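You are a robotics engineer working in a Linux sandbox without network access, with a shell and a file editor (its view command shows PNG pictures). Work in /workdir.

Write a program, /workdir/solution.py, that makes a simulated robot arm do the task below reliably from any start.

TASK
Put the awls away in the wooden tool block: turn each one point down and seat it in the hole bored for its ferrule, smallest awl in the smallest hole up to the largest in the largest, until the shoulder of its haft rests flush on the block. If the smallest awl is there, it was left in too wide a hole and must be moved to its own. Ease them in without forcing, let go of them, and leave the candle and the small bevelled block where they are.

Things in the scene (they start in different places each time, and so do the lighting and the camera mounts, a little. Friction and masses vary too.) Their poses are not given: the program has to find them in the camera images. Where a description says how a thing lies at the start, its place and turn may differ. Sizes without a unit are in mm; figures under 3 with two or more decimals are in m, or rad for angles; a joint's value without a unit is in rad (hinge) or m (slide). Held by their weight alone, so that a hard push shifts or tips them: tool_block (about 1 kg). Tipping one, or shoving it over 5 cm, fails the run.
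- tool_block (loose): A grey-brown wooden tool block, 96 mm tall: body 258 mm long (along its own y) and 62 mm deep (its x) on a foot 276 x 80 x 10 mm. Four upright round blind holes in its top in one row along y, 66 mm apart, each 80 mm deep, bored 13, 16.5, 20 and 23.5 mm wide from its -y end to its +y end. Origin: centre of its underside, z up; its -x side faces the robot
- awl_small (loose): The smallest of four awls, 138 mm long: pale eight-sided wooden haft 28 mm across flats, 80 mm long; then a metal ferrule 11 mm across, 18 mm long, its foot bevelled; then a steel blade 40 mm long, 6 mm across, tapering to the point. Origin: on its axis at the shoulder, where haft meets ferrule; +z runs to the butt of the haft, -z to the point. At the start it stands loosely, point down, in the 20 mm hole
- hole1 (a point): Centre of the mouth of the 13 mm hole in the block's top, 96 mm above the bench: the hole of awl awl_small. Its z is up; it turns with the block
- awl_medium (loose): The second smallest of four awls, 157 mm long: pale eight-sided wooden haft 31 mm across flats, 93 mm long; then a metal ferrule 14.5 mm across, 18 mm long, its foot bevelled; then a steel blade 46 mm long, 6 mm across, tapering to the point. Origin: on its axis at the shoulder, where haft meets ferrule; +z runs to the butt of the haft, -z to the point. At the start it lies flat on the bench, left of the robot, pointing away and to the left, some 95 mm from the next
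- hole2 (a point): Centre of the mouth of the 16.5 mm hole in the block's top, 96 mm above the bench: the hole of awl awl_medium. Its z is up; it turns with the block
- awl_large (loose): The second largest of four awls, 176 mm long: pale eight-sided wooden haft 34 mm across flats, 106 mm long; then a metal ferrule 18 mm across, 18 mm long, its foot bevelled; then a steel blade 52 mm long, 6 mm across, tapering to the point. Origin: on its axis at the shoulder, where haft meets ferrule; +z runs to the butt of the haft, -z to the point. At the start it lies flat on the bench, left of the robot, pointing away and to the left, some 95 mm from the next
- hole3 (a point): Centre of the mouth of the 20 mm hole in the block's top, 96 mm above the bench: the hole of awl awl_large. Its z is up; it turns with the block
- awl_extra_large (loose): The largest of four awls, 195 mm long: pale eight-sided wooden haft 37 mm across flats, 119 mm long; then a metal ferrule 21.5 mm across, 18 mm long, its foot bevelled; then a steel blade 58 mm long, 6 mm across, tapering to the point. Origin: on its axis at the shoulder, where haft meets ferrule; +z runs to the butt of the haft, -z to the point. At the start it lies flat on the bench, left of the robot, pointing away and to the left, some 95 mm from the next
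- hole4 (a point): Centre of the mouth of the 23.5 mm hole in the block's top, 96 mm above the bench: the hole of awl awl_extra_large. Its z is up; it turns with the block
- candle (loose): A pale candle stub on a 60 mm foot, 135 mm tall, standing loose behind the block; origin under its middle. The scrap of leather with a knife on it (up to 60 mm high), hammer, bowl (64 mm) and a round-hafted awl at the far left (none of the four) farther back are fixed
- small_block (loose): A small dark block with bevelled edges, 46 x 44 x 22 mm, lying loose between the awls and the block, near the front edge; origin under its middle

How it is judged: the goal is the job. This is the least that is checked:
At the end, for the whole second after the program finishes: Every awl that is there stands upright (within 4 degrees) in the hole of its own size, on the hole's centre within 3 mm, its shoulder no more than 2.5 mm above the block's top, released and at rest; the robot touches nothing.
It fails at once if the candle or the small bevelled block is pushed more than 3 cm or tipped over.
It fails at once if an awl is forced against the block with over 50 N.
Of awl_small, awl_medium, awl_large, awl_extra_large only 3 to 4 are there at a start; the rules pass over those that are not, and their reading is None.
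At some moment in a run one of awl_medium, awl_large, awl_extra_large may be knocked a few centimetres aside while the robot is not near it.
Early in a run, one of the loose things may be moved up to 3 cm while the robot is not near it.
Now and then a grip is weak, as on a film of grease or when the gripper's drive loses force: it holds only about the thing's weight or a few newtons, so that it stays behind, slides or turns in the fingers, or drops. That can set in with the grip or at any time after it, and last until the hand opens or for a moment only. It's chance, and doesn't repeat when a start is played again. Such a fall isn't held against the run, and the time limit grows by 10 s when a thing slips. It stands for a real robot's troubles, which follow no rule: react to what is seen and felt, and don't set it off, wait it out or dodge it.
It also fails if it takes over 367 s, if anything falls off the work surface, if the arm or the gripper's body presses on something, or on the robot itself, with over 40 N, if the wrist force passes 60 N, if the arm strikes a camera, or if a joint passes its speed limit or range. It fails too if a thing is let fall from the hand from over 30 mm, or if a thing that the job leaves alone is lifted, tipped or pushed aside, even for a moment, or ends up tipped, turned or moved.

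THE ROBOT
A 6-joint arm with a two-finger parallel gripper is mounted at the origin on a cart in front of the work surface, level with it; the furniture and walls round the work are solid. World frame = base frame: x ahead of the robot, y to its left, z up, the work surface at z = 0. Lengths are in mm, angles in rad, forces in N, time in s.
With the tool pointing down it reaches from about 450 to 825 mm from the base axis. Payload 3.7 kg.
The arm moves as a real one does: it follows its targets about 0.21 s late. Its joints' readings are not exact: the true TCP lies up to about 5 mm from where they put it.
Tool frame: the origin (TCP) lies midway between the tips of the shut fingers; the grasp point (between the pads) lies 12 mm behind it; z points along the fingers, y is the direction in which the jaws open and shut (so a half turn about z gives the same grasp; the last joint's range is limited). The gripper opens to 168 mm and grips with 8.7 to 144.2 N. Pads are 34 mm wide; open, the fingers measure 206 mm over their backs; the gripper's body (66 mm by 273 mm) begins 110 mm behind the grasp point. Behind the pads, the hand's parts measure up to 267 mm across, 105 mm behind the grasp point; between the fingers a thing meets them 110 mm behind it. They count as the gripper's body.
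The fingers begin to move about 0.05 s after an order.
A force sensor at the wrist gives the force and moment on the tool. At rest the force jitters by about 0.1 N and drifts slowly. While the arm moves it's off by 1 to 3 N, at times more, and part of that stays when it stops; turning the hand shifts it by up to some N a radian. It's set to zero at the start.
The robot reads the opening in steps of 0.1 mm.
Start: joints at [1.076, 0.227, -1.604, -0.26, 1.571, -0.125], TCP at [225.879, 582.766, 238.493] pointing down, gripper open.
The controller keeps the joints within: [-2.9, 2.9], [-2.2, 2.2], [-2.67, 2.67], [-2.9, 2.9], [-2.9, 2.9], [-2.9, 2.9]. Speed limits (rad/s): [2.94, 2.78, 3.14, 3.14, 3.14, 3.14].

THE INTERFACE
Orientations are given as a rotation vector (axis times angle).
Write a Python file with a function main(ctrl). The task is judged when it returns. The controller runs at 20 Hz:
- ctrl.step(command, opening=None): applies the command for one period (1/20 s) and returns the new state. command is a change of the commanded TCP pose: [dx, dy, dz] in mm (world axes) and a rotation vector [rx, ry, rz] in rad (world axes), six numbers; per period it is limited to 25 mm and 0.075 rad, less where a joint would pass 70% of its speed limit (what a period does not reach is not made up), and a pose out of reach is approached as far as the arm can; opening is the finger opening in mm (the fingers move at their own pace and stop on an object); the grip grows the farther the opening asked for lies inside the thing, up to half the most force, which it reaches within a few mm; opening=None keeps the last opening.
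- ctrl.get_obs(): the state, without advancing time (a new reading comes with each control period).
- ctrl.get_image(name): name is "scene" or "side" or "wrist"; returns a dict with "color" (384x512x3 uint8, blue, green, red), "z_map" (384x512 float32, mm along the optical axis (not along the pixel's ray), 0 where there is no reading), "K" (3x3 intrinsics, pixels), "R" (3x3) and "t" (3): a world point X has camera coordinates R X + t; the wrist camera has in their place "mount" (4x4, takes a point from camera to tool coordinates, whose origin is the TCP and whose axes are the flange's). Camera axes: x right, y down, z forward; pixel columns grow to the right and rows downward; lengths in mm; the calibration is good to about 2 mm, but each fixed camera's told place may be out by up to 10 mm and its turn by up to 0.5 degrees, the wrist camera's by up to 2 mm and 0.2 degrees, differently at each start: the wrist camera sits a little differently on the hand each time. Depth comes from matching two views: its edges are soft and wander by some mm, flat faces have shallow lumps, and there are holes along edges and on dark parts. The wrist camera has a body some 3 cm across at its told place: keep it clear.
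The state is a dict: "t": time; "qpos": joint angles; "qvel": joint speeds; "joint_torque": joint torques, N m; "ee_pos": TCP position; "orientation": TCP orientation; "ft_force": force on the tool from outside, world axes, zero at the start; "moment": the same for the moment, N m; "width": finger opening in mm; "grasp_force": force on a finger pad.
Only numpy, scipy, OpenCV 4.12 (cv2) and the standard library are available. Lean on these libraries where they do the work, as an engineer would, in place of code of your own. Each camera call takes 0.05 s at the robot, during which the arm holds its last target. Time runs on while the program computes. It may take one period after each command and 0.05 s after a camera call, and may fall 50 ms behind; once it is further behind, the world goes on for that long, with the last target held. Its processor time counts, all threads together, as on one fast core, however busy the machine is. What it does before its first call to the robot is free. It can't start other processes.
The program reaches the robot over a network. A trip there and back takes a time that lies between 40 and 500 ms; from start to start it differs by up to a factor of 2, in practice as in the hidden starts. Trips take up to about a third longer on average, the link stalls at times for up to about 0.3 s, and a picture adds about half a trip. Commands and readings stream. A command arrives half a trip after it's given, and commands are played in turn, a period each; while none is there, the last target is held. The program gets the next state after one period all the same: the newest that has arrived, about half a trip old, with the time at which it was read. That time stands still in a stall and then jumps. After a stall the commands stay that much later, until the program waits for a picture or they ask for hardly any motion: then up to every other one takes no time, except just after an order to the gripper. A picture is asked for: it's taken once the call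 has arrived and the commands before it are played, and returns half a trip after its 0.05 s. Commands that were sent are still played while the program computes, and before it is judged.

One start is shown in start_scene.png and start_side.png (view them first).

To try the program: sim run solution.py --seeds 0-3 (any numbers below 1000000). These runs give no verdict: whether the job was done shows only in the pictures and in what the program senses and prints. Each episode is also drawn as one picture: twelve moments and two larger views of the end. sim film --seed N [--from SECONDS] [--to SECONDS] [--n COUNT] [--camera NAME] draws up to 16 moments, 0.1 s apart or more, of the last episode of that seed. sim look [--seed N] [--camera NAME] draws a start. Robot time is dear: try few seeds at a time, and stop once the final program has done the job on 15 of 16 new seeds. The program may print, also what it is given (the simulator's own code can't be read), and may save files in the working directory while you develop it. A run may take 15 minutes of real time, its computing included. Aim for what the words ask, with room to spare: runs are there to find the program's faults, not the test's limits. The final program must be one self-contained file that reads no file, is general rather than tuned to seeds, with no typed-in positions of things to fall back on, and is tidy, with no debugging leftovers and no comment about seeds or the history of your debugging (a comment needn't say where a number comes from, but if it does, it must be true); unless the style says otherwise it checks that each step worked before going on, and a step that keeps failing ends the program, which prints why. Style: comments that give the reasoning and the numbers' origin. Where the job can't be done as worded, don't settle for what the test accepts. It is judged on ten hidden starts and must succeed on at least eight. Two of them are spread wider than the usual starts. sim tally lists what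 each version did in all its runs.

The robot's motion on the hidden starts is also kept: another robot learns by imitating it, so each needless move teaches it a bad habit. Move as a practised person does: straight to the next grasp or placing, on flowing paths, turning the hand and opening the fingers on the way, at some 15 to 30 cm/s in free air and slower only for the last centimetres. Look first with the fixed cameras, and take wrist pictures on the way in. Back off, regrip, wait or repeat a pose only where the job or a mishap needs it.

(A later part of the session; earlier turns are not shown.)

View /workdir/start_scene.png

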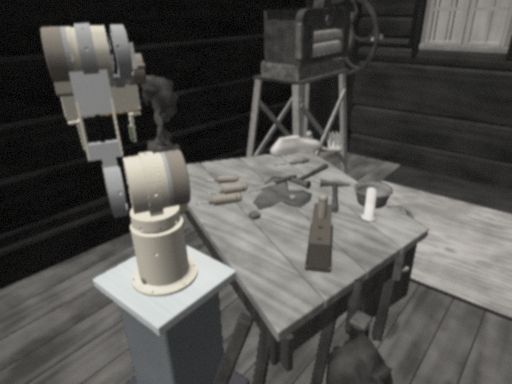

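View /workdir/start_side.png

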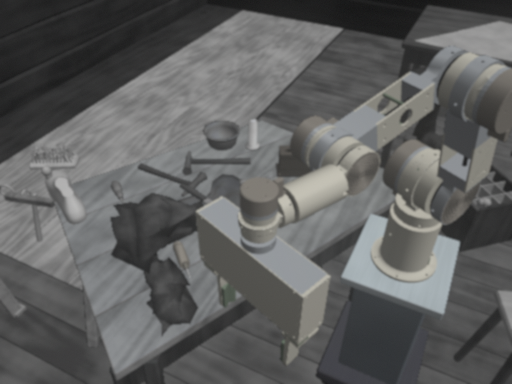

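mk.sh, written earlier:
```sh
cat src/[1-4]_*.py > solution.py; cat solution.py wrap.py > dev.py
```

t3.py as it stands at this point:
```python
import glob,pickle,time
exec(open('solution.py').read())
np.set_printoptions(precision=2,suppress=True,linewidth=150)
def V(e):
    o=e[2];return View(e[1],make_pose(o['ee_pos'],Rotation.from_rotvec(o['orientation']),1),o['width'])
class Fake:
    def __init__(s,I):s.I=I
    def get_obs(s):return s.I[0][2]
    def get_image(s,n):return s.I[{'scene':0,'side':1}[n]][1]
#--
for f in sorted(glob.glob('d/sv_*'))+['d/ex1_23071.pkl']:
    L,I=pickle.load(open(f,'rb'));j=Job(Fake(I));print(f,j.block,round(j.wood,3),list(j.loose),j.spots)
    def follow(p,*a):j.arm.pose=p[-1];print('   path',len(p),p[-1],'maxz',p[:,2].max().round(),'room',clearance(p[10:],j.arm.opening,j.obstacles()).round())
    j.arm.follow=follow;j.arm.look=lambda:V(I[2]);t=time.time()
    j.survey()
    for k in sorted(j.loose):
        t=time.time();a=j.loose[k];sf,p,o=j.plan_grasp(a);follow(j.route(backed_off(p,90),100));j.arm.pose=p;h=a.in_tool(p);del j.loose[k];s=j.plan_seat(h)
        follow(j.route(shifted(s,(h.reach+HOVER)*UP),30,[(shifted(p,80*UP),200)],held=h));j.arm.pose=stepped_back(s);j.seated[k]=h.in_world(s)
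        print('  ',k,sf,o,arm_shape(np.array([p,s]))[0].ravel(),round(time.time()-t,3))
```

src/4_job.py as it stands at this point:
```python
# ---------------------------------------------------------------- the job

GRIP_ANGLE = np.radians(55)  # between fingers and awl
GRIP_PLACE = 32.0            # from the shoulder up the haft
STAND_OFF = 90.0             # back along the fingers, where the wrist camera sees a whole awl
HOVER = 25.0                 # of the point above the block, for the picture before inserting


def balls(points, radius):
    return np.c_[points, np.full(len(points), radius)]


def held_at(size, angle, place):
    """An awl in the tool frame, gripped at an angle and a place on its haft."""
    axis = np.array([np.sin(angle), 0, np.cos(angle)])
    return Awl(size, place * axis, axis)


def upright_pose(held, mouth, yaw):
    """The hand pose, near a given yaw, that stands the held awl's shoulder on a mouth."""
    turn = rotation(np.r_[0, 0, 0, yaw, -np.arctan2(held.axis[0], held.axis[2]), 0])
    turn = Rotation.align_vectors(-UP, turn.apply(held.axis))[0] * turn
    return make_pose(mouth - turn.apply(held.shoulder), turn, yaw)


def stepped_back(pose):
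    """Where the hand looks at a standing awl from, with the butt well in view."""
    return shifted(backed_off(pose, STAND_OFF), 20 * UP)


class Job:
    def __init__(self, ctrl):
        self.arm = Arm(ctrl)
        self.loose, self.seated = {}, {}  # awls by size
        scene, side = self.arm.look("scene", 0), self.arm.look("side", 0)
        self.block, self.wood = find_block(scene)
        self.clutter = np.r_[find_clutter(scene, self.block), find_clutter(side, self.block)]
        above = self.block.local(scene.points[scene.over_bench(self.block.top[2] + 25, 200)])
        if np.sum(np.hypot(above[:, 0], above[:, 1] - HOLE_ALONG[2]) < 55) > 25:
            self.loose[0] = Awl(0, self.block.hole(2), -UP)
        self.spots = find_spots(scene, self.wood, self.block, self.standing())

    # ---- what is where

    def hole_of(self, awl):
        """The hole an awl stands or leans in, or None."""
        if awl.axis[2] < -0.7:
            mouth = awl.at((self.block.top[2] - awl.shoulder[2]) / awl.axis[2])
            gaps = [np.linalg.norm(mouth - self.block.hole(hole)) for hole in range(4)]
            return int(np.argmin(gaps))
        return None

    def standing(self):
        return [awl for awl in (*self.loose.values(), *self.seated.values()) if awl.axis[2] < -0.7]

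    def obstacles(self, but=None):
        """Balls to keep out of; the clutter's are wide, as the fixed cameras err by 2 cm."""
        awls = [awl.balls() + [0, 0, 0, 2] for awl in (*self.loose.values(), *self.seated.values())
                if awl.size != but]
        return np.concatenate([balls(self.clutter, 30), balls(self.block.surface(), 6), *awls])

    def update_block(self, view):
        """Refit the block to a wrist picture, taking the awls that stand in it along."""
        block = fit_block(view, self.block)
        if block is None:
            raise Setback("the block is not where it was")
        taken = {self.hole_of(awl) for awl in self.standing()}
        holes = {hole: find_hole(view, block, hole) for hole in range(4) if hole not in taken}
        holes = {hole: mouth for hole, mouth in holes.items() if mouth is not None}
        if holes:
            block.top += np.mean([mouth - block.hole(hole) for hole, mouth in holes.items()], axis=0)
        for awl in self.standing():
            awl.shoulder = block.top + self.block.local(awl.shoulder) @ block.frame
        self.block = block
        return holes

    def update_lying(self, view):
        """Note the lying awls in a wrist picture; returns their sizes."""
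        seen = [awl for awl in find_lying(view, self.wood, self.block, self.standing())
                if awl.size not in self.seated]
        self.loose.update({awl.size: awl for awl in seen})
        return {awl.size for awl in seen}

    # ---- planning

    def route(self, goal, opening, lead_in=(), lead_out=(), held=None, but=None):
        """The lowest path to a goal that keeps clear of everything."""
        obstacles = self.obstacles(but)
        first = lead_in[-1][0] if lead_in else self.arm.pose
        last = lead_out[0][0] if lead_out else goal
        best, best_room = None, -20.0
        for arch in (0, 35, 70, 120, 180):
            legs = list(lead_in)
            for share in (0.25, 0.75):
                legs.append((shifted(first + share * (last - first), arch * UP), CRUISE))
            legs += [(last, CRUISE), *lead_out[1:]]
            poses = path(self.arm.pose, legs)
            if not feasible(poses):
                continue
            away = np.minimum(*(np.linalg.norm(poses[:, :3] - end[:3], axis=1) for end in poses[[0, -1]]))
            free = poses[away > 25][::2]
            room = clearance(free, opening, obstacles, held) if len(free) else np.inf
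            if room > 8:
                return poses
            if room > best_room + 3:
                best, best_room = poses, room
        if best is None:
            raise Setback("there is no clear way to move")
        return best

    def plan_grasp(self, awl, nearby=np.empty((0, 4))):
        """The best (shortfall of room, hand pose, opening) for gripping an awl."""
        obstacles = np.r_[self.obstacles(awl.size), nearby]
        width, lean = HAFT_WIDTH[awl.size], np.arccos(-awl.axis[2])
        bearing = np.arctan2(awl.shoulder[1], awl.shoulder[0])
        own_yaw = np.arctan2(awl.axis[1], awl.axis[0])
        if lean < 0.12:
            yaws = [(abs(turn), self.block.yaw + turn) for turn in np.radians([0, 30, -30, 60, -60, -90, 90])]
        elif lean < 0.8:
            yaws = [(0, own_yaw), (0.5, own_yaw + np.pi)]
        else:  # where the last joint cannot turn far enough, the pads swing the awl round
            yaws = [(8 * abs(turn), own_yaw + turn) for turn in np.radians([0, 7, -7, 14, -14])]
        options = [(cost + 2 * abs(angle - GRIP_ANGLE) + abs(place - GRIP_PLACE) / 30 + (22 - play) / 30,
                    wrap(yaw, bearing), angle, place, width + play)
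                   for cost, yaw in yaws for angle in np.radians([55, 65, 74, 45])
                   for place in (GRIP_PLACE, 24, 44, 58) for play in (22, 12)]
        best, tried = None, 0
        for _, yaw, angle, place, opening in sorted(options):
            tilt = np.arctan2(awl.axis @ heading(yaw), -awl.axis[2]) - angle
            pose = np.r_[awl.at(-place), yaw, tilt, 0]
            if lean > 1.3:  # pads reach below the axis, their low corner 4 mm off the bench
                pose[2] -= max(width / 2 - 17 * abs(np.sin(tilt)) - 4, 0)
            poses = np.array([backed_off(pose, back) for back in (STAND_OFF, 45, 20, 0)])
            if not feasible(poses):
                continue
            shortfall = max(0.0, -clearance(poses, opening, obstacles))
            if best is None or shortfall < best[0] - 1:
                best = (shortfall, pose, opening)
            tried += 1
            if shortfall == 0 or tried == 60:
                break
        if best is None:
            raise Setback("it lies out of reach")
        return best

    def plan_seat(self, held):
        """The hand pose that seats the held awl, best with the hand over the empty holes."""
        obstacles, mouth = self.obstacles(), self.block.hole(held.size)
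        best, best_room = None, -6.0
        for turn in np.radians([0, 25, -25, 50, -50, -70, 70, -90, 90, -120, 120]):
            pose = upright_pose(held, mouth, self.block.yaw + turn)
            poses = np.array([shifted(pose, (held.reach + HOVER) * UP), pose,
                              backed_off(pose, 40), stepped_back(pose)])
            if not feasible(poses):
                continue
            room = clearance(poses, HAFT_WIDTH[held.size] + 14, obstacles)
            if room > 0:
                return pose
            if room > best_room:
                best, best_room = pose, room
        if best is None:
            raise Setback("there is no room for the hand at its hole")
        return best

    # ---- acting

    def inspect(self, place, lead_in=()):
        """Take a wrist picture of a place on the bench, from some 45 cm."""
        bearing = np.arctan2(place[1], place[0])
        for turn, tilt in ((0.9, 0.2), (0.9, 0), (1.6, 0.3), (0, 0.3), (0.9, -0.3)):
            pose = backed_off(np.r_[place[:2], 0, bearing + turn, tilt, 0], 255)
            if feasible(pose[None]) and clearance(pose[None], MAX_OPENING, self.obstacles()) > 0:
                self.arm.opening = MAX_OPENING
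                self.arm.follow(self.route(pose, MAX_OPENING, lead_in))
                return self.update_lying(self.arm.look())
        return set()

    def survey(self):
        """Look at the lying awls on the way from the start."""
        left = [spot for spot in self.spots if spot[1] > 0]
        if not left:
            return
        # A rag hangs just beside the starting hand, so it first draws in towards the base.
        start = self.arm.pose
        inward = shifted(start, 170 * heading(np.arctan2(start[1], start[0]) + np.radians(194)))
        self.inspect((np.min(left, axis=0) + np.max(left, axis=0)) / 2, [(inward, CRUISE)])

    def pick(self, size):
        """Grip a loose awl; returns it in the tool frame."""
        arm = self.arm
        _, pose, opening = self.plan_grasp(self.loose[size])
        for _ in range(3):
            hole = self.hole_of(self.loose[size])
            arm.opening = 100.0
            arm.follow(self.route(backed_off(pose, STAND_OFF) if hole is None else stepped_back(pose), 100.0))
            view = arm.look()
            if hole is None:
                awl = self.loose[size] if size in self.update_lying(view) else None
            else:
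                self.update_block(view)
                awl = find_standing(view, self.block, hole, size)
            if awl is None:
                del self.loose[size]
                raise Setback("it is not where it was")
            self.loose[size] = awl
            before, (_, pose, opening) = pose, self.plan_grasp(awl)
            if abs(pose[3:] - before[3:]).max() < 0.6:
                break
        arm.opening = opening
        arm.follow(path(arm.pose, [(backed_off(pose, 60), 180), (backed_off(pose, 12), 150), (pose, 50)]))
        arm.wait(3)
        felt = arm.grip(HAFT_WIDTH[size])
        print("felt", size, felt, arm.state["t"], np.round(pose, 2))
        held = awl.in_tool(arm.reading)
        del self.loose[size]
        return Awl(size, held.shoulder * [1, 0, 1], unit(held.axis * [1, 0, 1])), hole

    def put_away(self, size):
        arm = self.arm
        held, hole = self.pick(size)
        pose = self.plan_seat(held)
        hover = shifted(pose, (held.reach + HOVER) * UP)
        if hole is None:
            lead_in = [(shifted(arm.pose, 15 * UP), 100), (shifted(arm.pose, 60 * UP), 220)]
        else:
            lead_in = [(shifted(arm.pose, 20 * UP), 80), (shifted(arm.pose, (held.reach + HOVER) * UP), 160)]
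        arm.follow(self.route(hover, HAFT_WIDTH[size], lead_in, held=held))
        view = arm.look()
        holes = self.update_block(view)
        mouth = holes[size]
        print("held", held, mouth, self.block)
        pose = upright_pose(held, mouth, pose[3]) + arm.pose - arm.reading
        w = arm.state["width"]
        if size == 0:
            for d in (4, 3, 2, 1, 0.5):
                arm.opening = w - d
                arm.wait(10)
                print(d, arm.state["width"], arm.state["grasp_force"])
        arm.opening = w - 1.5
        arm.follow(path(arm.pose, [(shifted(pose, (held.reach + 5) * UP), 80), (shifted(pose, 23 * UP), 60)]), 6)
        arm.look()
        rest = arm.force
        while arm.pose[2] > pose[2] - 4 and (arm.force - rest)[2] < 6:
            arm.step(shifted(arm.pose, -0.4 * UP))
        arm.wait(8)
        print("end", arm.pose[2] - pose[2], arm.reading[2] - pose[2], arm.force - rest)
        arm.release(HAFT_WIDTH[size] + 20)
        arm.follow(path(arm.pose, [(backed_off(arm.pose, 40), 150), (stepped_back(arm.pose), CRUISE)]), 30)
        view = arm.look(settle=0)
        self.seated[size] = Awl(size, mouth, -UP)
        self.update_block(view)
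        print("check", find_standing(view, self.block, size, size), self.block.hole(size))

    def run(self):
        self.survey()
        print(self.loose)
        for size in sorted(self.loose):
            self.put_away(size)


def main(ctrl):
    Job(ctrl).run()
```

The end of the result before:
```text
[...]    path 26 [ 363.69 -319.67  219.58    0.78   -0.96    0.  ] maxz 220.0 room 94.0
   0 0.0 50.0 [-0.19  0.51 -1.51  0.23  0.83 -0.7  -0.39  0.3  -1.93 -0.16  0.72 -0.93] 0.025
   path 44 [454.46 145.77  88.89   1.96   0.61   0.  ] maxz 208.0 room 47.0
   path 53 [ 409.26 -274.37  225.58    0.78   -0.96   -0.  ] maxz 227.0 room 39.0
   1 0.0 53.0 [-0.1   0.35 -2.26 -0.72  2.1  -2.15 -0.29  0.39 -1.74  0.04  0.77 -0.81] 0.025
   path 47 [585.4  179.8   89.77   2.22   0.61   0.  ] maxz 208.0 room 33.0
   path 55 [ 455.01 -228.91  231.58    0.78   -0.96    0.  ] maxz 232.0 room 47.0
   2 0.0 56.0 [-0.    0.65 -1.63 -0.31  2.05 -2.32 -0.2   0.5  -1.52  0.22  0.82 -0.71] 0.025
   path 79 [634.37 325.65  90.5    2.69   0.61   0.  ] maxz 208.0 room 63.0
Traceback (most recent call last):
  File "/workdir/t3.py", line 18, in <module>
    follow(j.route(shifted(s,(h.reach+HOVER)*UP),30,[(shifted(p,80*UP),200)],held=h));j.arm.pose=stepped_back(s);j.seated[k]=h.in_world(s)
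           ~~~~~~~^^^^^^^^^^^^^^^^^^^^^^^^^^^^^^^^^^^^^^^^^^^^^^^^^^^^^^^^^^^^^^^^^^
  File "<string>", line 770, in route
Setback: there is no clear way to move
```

```bash
cd /workdir; wc -l solution.py; python3 - <<'E'
exec(open('t3.py').read().split('#--')[0])
p=np.array([582,348,17,2.69,.61,0]);g=np.array([500,-180,239,.78,-.96,0])
P=path(p,[(shifted(p,80*UP),200),(g,280)]);q,e,f,w=arm_shape(P);print(np.c_[q,f,w][::4])
E
```

```text
924 solution.py
[[  0.25   0.98  -0.94   0.14   1.95  -2.54 546.79 219.6  382.51 743.53 269.65 274.06]
 [  0.25   0.97  -0.93   0.17   1.95  -2.54 546.79 219.6  395.59 743.53 269.65 287.13]
 [  0.25   0.93  -0.89   0.25   1.95  -2.54 546.45 219.35 432.15 743.28 269.37 323.86]
 [  0.23   0.8   -1.02   0.18   1.94  -2.49 522.9  203.2  460.25 725.88 250.98 362.83]
 [  0.19   0.58  -1.39  -0.1    1.89  -2.34 460.77 166.8  464.39 676.97 207.82 396.95]
 [  0.15   0.41  -1.66  -0.32   1.82  -2.18 402.57 140.39 463.41 626.94 174.66 425.22]
 [  0.13   0.28  -1.84  -0.48   1.71  -2.01 356.68 124.78 462.97 584.43 154.24 447.65]
 [  0.12   0.18  -1.95  -0.56   1.59  -1.85 324.38 116.72 465.08 552.96 143.62 464.05]
 [  0.11   0.12  -2.    -0.57   1.45  -1.69 306.33 113.1  471.08 535.01 138.94 474.34]
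 [  0.11   0.09  -2.    -0.5    1.31  -1.52 302.94 111.09 481.69 531.75 135.74 478.57]
 [  0.09   0.1   -1.94  -0.38   1.18  -1.35 314.67 107.97 496.97 542.95 129.45 476.91]
 [  0.07   0.14  -1.82  -0.19   1.06  -1.17 342.05 100.85 516.12 566.97 115.77 469.63]
 [  0.02   0.23  -1.65   0.05   0.98  -0.99 385.25  86.4  537.22 600.97  91.1  457.12]
 [ -0.04   0.37  -1.4    0.34   0.91  -0.8  443.26  60.66 557.23 641.1   52.89 439.88]
 [ -0.1    0.53  -1.13   0.61   0.88  -0.65 499.17  28.56 570.05 675.17  11.   422.79]
 [ -0.11   0.57  -1.06   0.67   0.88  -0.62 512.11  20.01 572.22 682.51   0.55 418.74]]
```

```bash
cd /workdir; sed 's/            if not feasible(poses):\n                continue/XX/' t3.py > /dev/null; python3 - <<'E' 2>&1 | tail -22
import sys
src=open('t3.py').read().replace("sorted(glob.glob('d/sv_*'))+['d/ex1_23071.pkl']","['d/sv_288607.pkl']")
try: exec(src)
except Exception as e:
    print(p,s,h)
    P=path(p,[(shifted(p,80*UP),200),(shifted(s,100*UP),280)]);print(feasible(P),[round(clearance(x[None],30,j.obstacles(),h)) for x in P[::3]]);print(arm_shape(P)[0][::4])
E
```

```text
   1 0.0 53.0 [-0.1   0.35 -2.26 -0.72  2.1  -2.15 -0.29  0.39 -1.74  0.04  0.77 -0.81] 0.024
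   path 47 [585.4  179.8   89.77   2.22   0.61   0.  ] maxz 208.0 room 33.0
   path 55 [ 455.01 -228.91  231.58    0.78   -0.96    0.  ] maxz 232.0 room 47.0
   2 0.0 56.0 [-0.    0.65 -1.63 -0.31  2.05 -2.32 -0.2   0.5  -1.52  0.22  0.82 -0.71] 0.024
   path 79 [634.37 325.65  90.5    2.69   0.61   0.  ] maxz 208.0 room 63.0
[587.96 348.25  16.77   2.69   0.61   0.  ] [ 500.76 -183.44  136.58    0.95   -0.95    0.21] Awl(size=3, shoulder=array([28.74,  3.9 , 14.33]), axis=array([0.81, 0.12, 0.57]))
True [-34, -39, -28, 0, 25, 46, 68, 85, 96, 101, 99, 104, 94, 89, 53, 36, 40, 8, 11, 16]
[[ 0.25  1.   -0.9   0.16  1.95 -2.54]
 [ 0.25  0.99 -0.89  0.18  1.95 -2.54]
 [ 0.25  0.95 -0.85  0.27  1.95 -2.54]
 [ 0.23  0.82 -0.98  0.21  1.93 -2.49]
 [ 0.19  0.6  -1.33 -0.05  1.87 -2.35]
 [ 0.16  0.43 -1.59 -0.25  1.78 -2.19]
 [ 0.14  0.31 -1.75 -0.37  1.66 -2.03]
 [ 0.12  0.22 -1.84 -0.41  1.53 -1.87]
 [ 0.11  0.17 -1.87 -0.39  1.4  -1.71]
 [ 0.1   0.15 -1.84 -0.3   1.27 -1.54]
 [ 0.07  0.18 -1.76 -0.15  1.15 -1.36]
 [ 0.03  0.25 -1.61  0.06  1.05 -1.17]
 [-0.03  0.37 -1.4   0.31  0.98 -0.98]
 [-0.1   0.54 -1.1   0.61  0.93 -0.8 ]
 [-0.14  0.65 -0.93  0.76  0.92 -0.71]]
```

```bash
cd /workdir; python3 - <<'E'
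s=open('src/4_job.py').read()
s=s.replace("self.clutter = np.r_[find_clutter(scene, self.block), find_clutter(side, self.block)]",
"# The fixed cameras err by some 2 cm, so their points get wide balls.\n        self.clutter = balls(np.r_[find_clutter(scene, self.block), find_clutter(side, self.block)], 28)")
s=s.replace("Balls to keep out of; the clutter's are wide, as the fixed cameras err by 2 cm.","Balls (x, y, z, radius) to keep out of.").replace("balls(self.clutter, 30)","self.clutter")
s=s.replace('''    # ---- planning
''','''    def update_clutter(self, view):
        """Replace what was known of the surroundings by what a wrist picture shows of them."""
        old = self.clutter
        depth = view.sample(view.depth, old[None, :, :3], cv2.INTER_NEAREST)[0]
        old = old[(depth == 0) | (depth < view.project(old[:, :3])[1] - 25)]
        points = view.points[view.smooth() & view.over_bench(np.median(view.bench_points[:, 2]) + 10, 650)][::2]
        points = voxels(points, 9, 4)
        points = points[(hand_distance(to_tool(view.pose, points), view.opening) > 25)
                        & ~self.block.covers(points, 22)]
        clutter = np.r_[old, balls(points, 5)]
        for awl in (*self.loose.values(), *self.seated.values()):
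            clutter = clutter[~awl.covers(clutter[:, :3], clutter[:, 3] + 5)]
        self.clutter = clutter

    # ---- planning
''')
s=s.replace("        return {awl.size for awl in seen}","        self.update_clutter(view)\n        return {awl.size for awl in seen}")
s=s.replace("            self.loose[size] = awl\n","            if hole is not None:\n                self.loose[size] = awl\n                self.update_clutter(view)\n")
s=s.replace("def plan_grasp(self, awl, nearby=np.empty((0, 4))):","def plan_grasp(self, awl):").replace("np.r_[self.obstacles(awl.size), nearby]","self.obstacles(awl.size)")
open('src/4_job.py','w').write(s)
E
sh mk.sh; OMP_NUM_THREADS=1 python3 t3.py | grep -v "^   path.*room [1-9][0-9]"
```

```text
d/sv_285188.pkl Block(top=array([ 438.45, -292.53,  106.4 ]), yaw=np.float64(0.7611256916274978)) 0.067 [0] [array([578.95, 286.56,  36.03], dtype=float32), array([479.43, 311.66,  34.97], dtype=float32)]
   0 0.0 50.0 [-0.26  0.54 -1.48  0.19  0.8  -0.75 -0.46  0.35 -1.89 -0.21  0.69 -1.  ] 0.032
   1 0.5720539093017578 53.0 [ 0.26  0.55 -1.85 -0.59  1.94 -2.17 -0.32  0.57 -1.53  0.26  0.64 -0.67] 0.057
   3 0.0 59.0 [ 0.02  0.73 -1.51 -0.29  2.07 -2.26 -0.19  0.66 -1.24  0.36  0.84 -0.67] 0.028
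d/sv_288607.pkl Block(top=array([ 433.91, -249.88,  104.58]), yaw=np.float64(0.7823230959731241)) 0.101 [0] [array([546.66, 205.58,  32.74], dtype=float32), array([591.  , 331.64,  34.84], dtype=float32), array([422.34, 183.43,  29.96], dtype=float32)]
   path 46 [496.58 207.89 249.92   1.37   0.2    0.  ] maxz 250.0 room 9.0
   0 0.0 50.0 [-0.19  0.51 -1.51  0.23  0.83 -0.7  -0.39  0.3  -1.93 -0.16  0.72 -0.93] 0.03
   1 0.0 53.0 [-0.1   0.35 -2.26 -0.72  2.1  -2.15 -0.29  0.39 -1.74  0.04  0.77 -0.81] 0.031
   2 0.0 56.0 [-0.    0.65 -1.63 -0.31  2.05 -2.32 -0.2   0.5  -1.52  0.22  0.82 -0.71] 0.033
   3 0.0 59.0 [ 0.23  0.94 -1.04  0.04  2.   -2.44 -0.12  0.64 -1.27  0.38  0.87 -0.63] 0.037
d/sv_289161.pkl Block(top=array([ 448.94, -306.32,   91.28]), yaw=np.float64(0.9675713212058015)) 0.168 [0] [array([499.27, 224.94,  13.47], dtype=float32), array([663.81, 268.52,  11.32], dtype=float32)]
   0 0.0 50.0 [-0.24  0.47 -1.77 -0.19  0.7  -0.98 -0.45  0.44 -2.07 -0.73  0.63 -1.32] 0.03
   1 0.0 53.0 [ 0.17  0.98 -0.94  0.02  1.81 -2.59 -0.3   0.5  -1.82 -0.19  0.52 -0.94] 0.041
   2 0.0 56.0 [-0.03  0.5  -2.14 -0.9   2.16 -1.88 -0.24  0.46 -1.78 -0.2   0.7  -0.99] 0.031
d/sv_291930.pkl Block(top=array([ 486.26, -283.08,   92.2 ]), yaw=np.float64(0.9557075897084878)) 0.082 [0] [array([522.76, 288.57,  17.41], dtype=float32)]
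   0 0.0 50.0 [-0.19  0.55 -1.58 -0.03  0.73 -0.9  -0.39  0.46 -1.92 -0.5   0.65 -1.19] 0.029
   1 0.0 53.0 [ 0.14  0.83 -1.36 -0.3   2.1  -2.14 -0.29  0.49 -1.77 -0.26  0.68 -1.04] 0.036
   2 0.6668552093505866 46.0 [ 0.15  0.55 -1.73 -0.24  1.97 -2.49 -0.19  0.56 -1.59 -0.06  0.73 -0.91] 0.063
   3 0.0 59.0 [ 0.16  0.66 -1.62 -0.31  2.05 -2.3  -0.11  0.65 -1.37  0.16  0.77 -0.8 ] 0.026
d/sv_299144.pkl Block(top=array([ 456.05, -308.88,   94.37]), yaw=np.float64(0.6966249140779068)) 0.106 [0] [array([545.15, 312.56,  20.81], dtype=float32)]
   0 0.0 50.0 [-0.29  0.65 -1.32  0.27  0.82 -0.72 -0.47  0.45 -1.76 -0.13  0.72 -0.93] 0.03
   2 10.589334838867188 56.0 [ 0.06  0.92 -1.16 -0.02  2.21 -2.31 -0.34  0.49 -1.48  0.07  0.92 -0.87] 0.092
   3 0.0 59.0 [ 0.23  0.73 -1.43 -0.14  1.99 -2.44 -0.22  0.79 -1.05  0.44  0.86 -0.64] 0.029
d/sv_299707.pkl Block(top=array([ 487.07, -340.02,   97.2 ]), yaw=np.float64(0.8848342688939684)) 0.082 [0] [array([457.36, 235.55,  26.75], dtype=float32), array([555.77, 194.61,  27.  ], dtype=float32), array([654.19, 295.32,  33.17], dtype=float32)]
   path 49 [542.96 195.95 249.92   1.32   0.2    0.  ] maxz 250.0 room 9.0
   0 0.0 50.0 [-0.29  0.61 -1.48 -0.01  0.72 -0.94 -0.48  0.52 -1.82 -0.49  0.64 -1.22] 0.03
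   1 0.0 53.0 [-0.06  0.65 -1.67 -0.38  2.07 -2.24 -0.38  0.55 -1.67 -0.24  0.67 -1.07] 0.034
   2 0.0 56.0 [ 0.02  0.45 -2.09 -0.66  2.11 -2.12 -0.29  0.61 -1.49 -0.02  0.71 -0.94] 0.033
   3 0.0 59.0 [ 0.23  1.02 -0.86  0.08  1.78 -2.66 -0.18  0.87 -1.03  0.48  0.66 -0.65] 0.039
d/sv_299966.pkl Block(top=array([ 387.58, -230.64,   91.84]), yaw=np.float64(1.1671153410736237)) 0.071 [0] [array([468.11, 238.46,  20.98], dtype=float32), array([604.04, 342.81,  20.61], dtype=float32)]
   0 0.0 50.0 [-0.08  0.2  -2.2  -0.41  0.68 -1.05 -0.36  0.34 -2.46 -1.17  0.61 -1.49] 0.029
   2 0.0 56.0 [ 0.06  0.47 -1.95 -0.45  2.05 -2.31 -0.09  0.2  -2.21 -0.42  0.68 -1.06] 0.03
d/sv_303337.pkl Block(top=array([ 508.13, -382.64,   94.16]), yaw=np.float64(0.6186090137975808)) 0.086 [0] [array([450.31, 160.77,  19.3 ], dtype=float32), array([569.08, 220.34,  16.76], dtype=float32)]
   path 49 [494.1  142.35 249.92   1.26   0.2    0.  ] maxz 250.0 room 7.0
   0 0.0 50.0 [-0.42  0.77 -1.11  0.16  0.92 -0.88 -0.59  0.57 -1.53 -0.19  0.85 -1.08] 0.029
   1 0.0 53.0 [-0.02  0.65 -1.74 -0.54  2.12 -2.07 -0.46  0.78 -1.15  0.24  0.76 -0.82] 0.041
   2 0.0 56.0 [-0.01  0.5  -1.79 -0.19  1.89 -2.65 -0.33  0.64 -1.63 -0.45  0.64 -1.25] 0.044
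d/sv_304887.pkl Block(top=array([ 494.9 , -272.7 ,   99.97]), yaw=np.float64(0.7811615990505956)) 0.063 [0] [array([586.57, 269.77,  26.14], dtype=float32), array([464.75, 293.4 ,  33.93], dtype=float32)]
   0 0.0 50.0 [-0.21  0.69 -1.24  0.31  0.82 -0.72 -0.38  0.47 -1.69 -0.08  0.72 -0.93] 0.03
   1 0.0 53.0 [-0.02  0.65 -1.69 -0.43  2.09 -2.18 -0.29  0.57 -1.49  0.11  0.77 -0.82] 0.033
   2 0.0 56.0 [ 0.16  0.82 -1.3  -0.16  2.05 -2.31 -0.21  0.68 -1.25  0.3   0.81 -0.72] 0.035
   3 0.0 59.0 [ 0.2   0.52 -1.89 -0.46  2.07 -2.26 -0.07  0.55 -1.67 -0.27  0.67 -1.1 ] 0.037
d/sv_314747.pkl Block(top=array([ 398.02, -167.58,   96.22]), yaw=np.float64(1.2819959270706343)) 0.169 [0] [array([605.97, 259.57,  22.56], dtype=float32)]
   0 0.0 50.0 [ 0.07  0.15 -2.2  -0.32  0.7  -1.   -0.21  0.25 -2.5  -1.07  0.61 -1.44] 0.028
   1 0.0 53.0 [ 0.1   0.88 -1.28 -0.29  2.12 -2.09 -0.07  0.14 -2.38 -0.65  0.64 -1.2 ] 0.032
   3 0.0 59.0 [ 0.12  0.79 -1.29 -0.01  1.95 -2.54  0.18  0.22 -2.03 -0.1   0.75 -0.85] 0.025
d/ex1_23071.pkl Block(top=array([ 471.13, -262.79,  100.8 ]), yaw=np.float64(0.9600769482972997)) 0.07 [0] [array([431.88, 266.09,  31.77], dtype=float32), array([623.95, 279.23,  28.9 ], dtype=float32)]
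   0 0.0 50.0 [-0.16  0.5  -1.62  0.    0.74 -0.87 -0.37  0.39 -1.98 -0.47  0.65 -1.16] 0.026
   2 0.0 56.0 [ 0.06  0.82 -1.55 -0.66  2.17 -1.82 -0.17  0.49 -1.63 -0.01  0.74 -0.88] 0.028
   3 0.0 59.0 [ 0.22  0.57 -1.67 -0.14  1.89 -2.65 -0.08  0.59 -1.42  0.18  0.79 -0.77] 0.03
```

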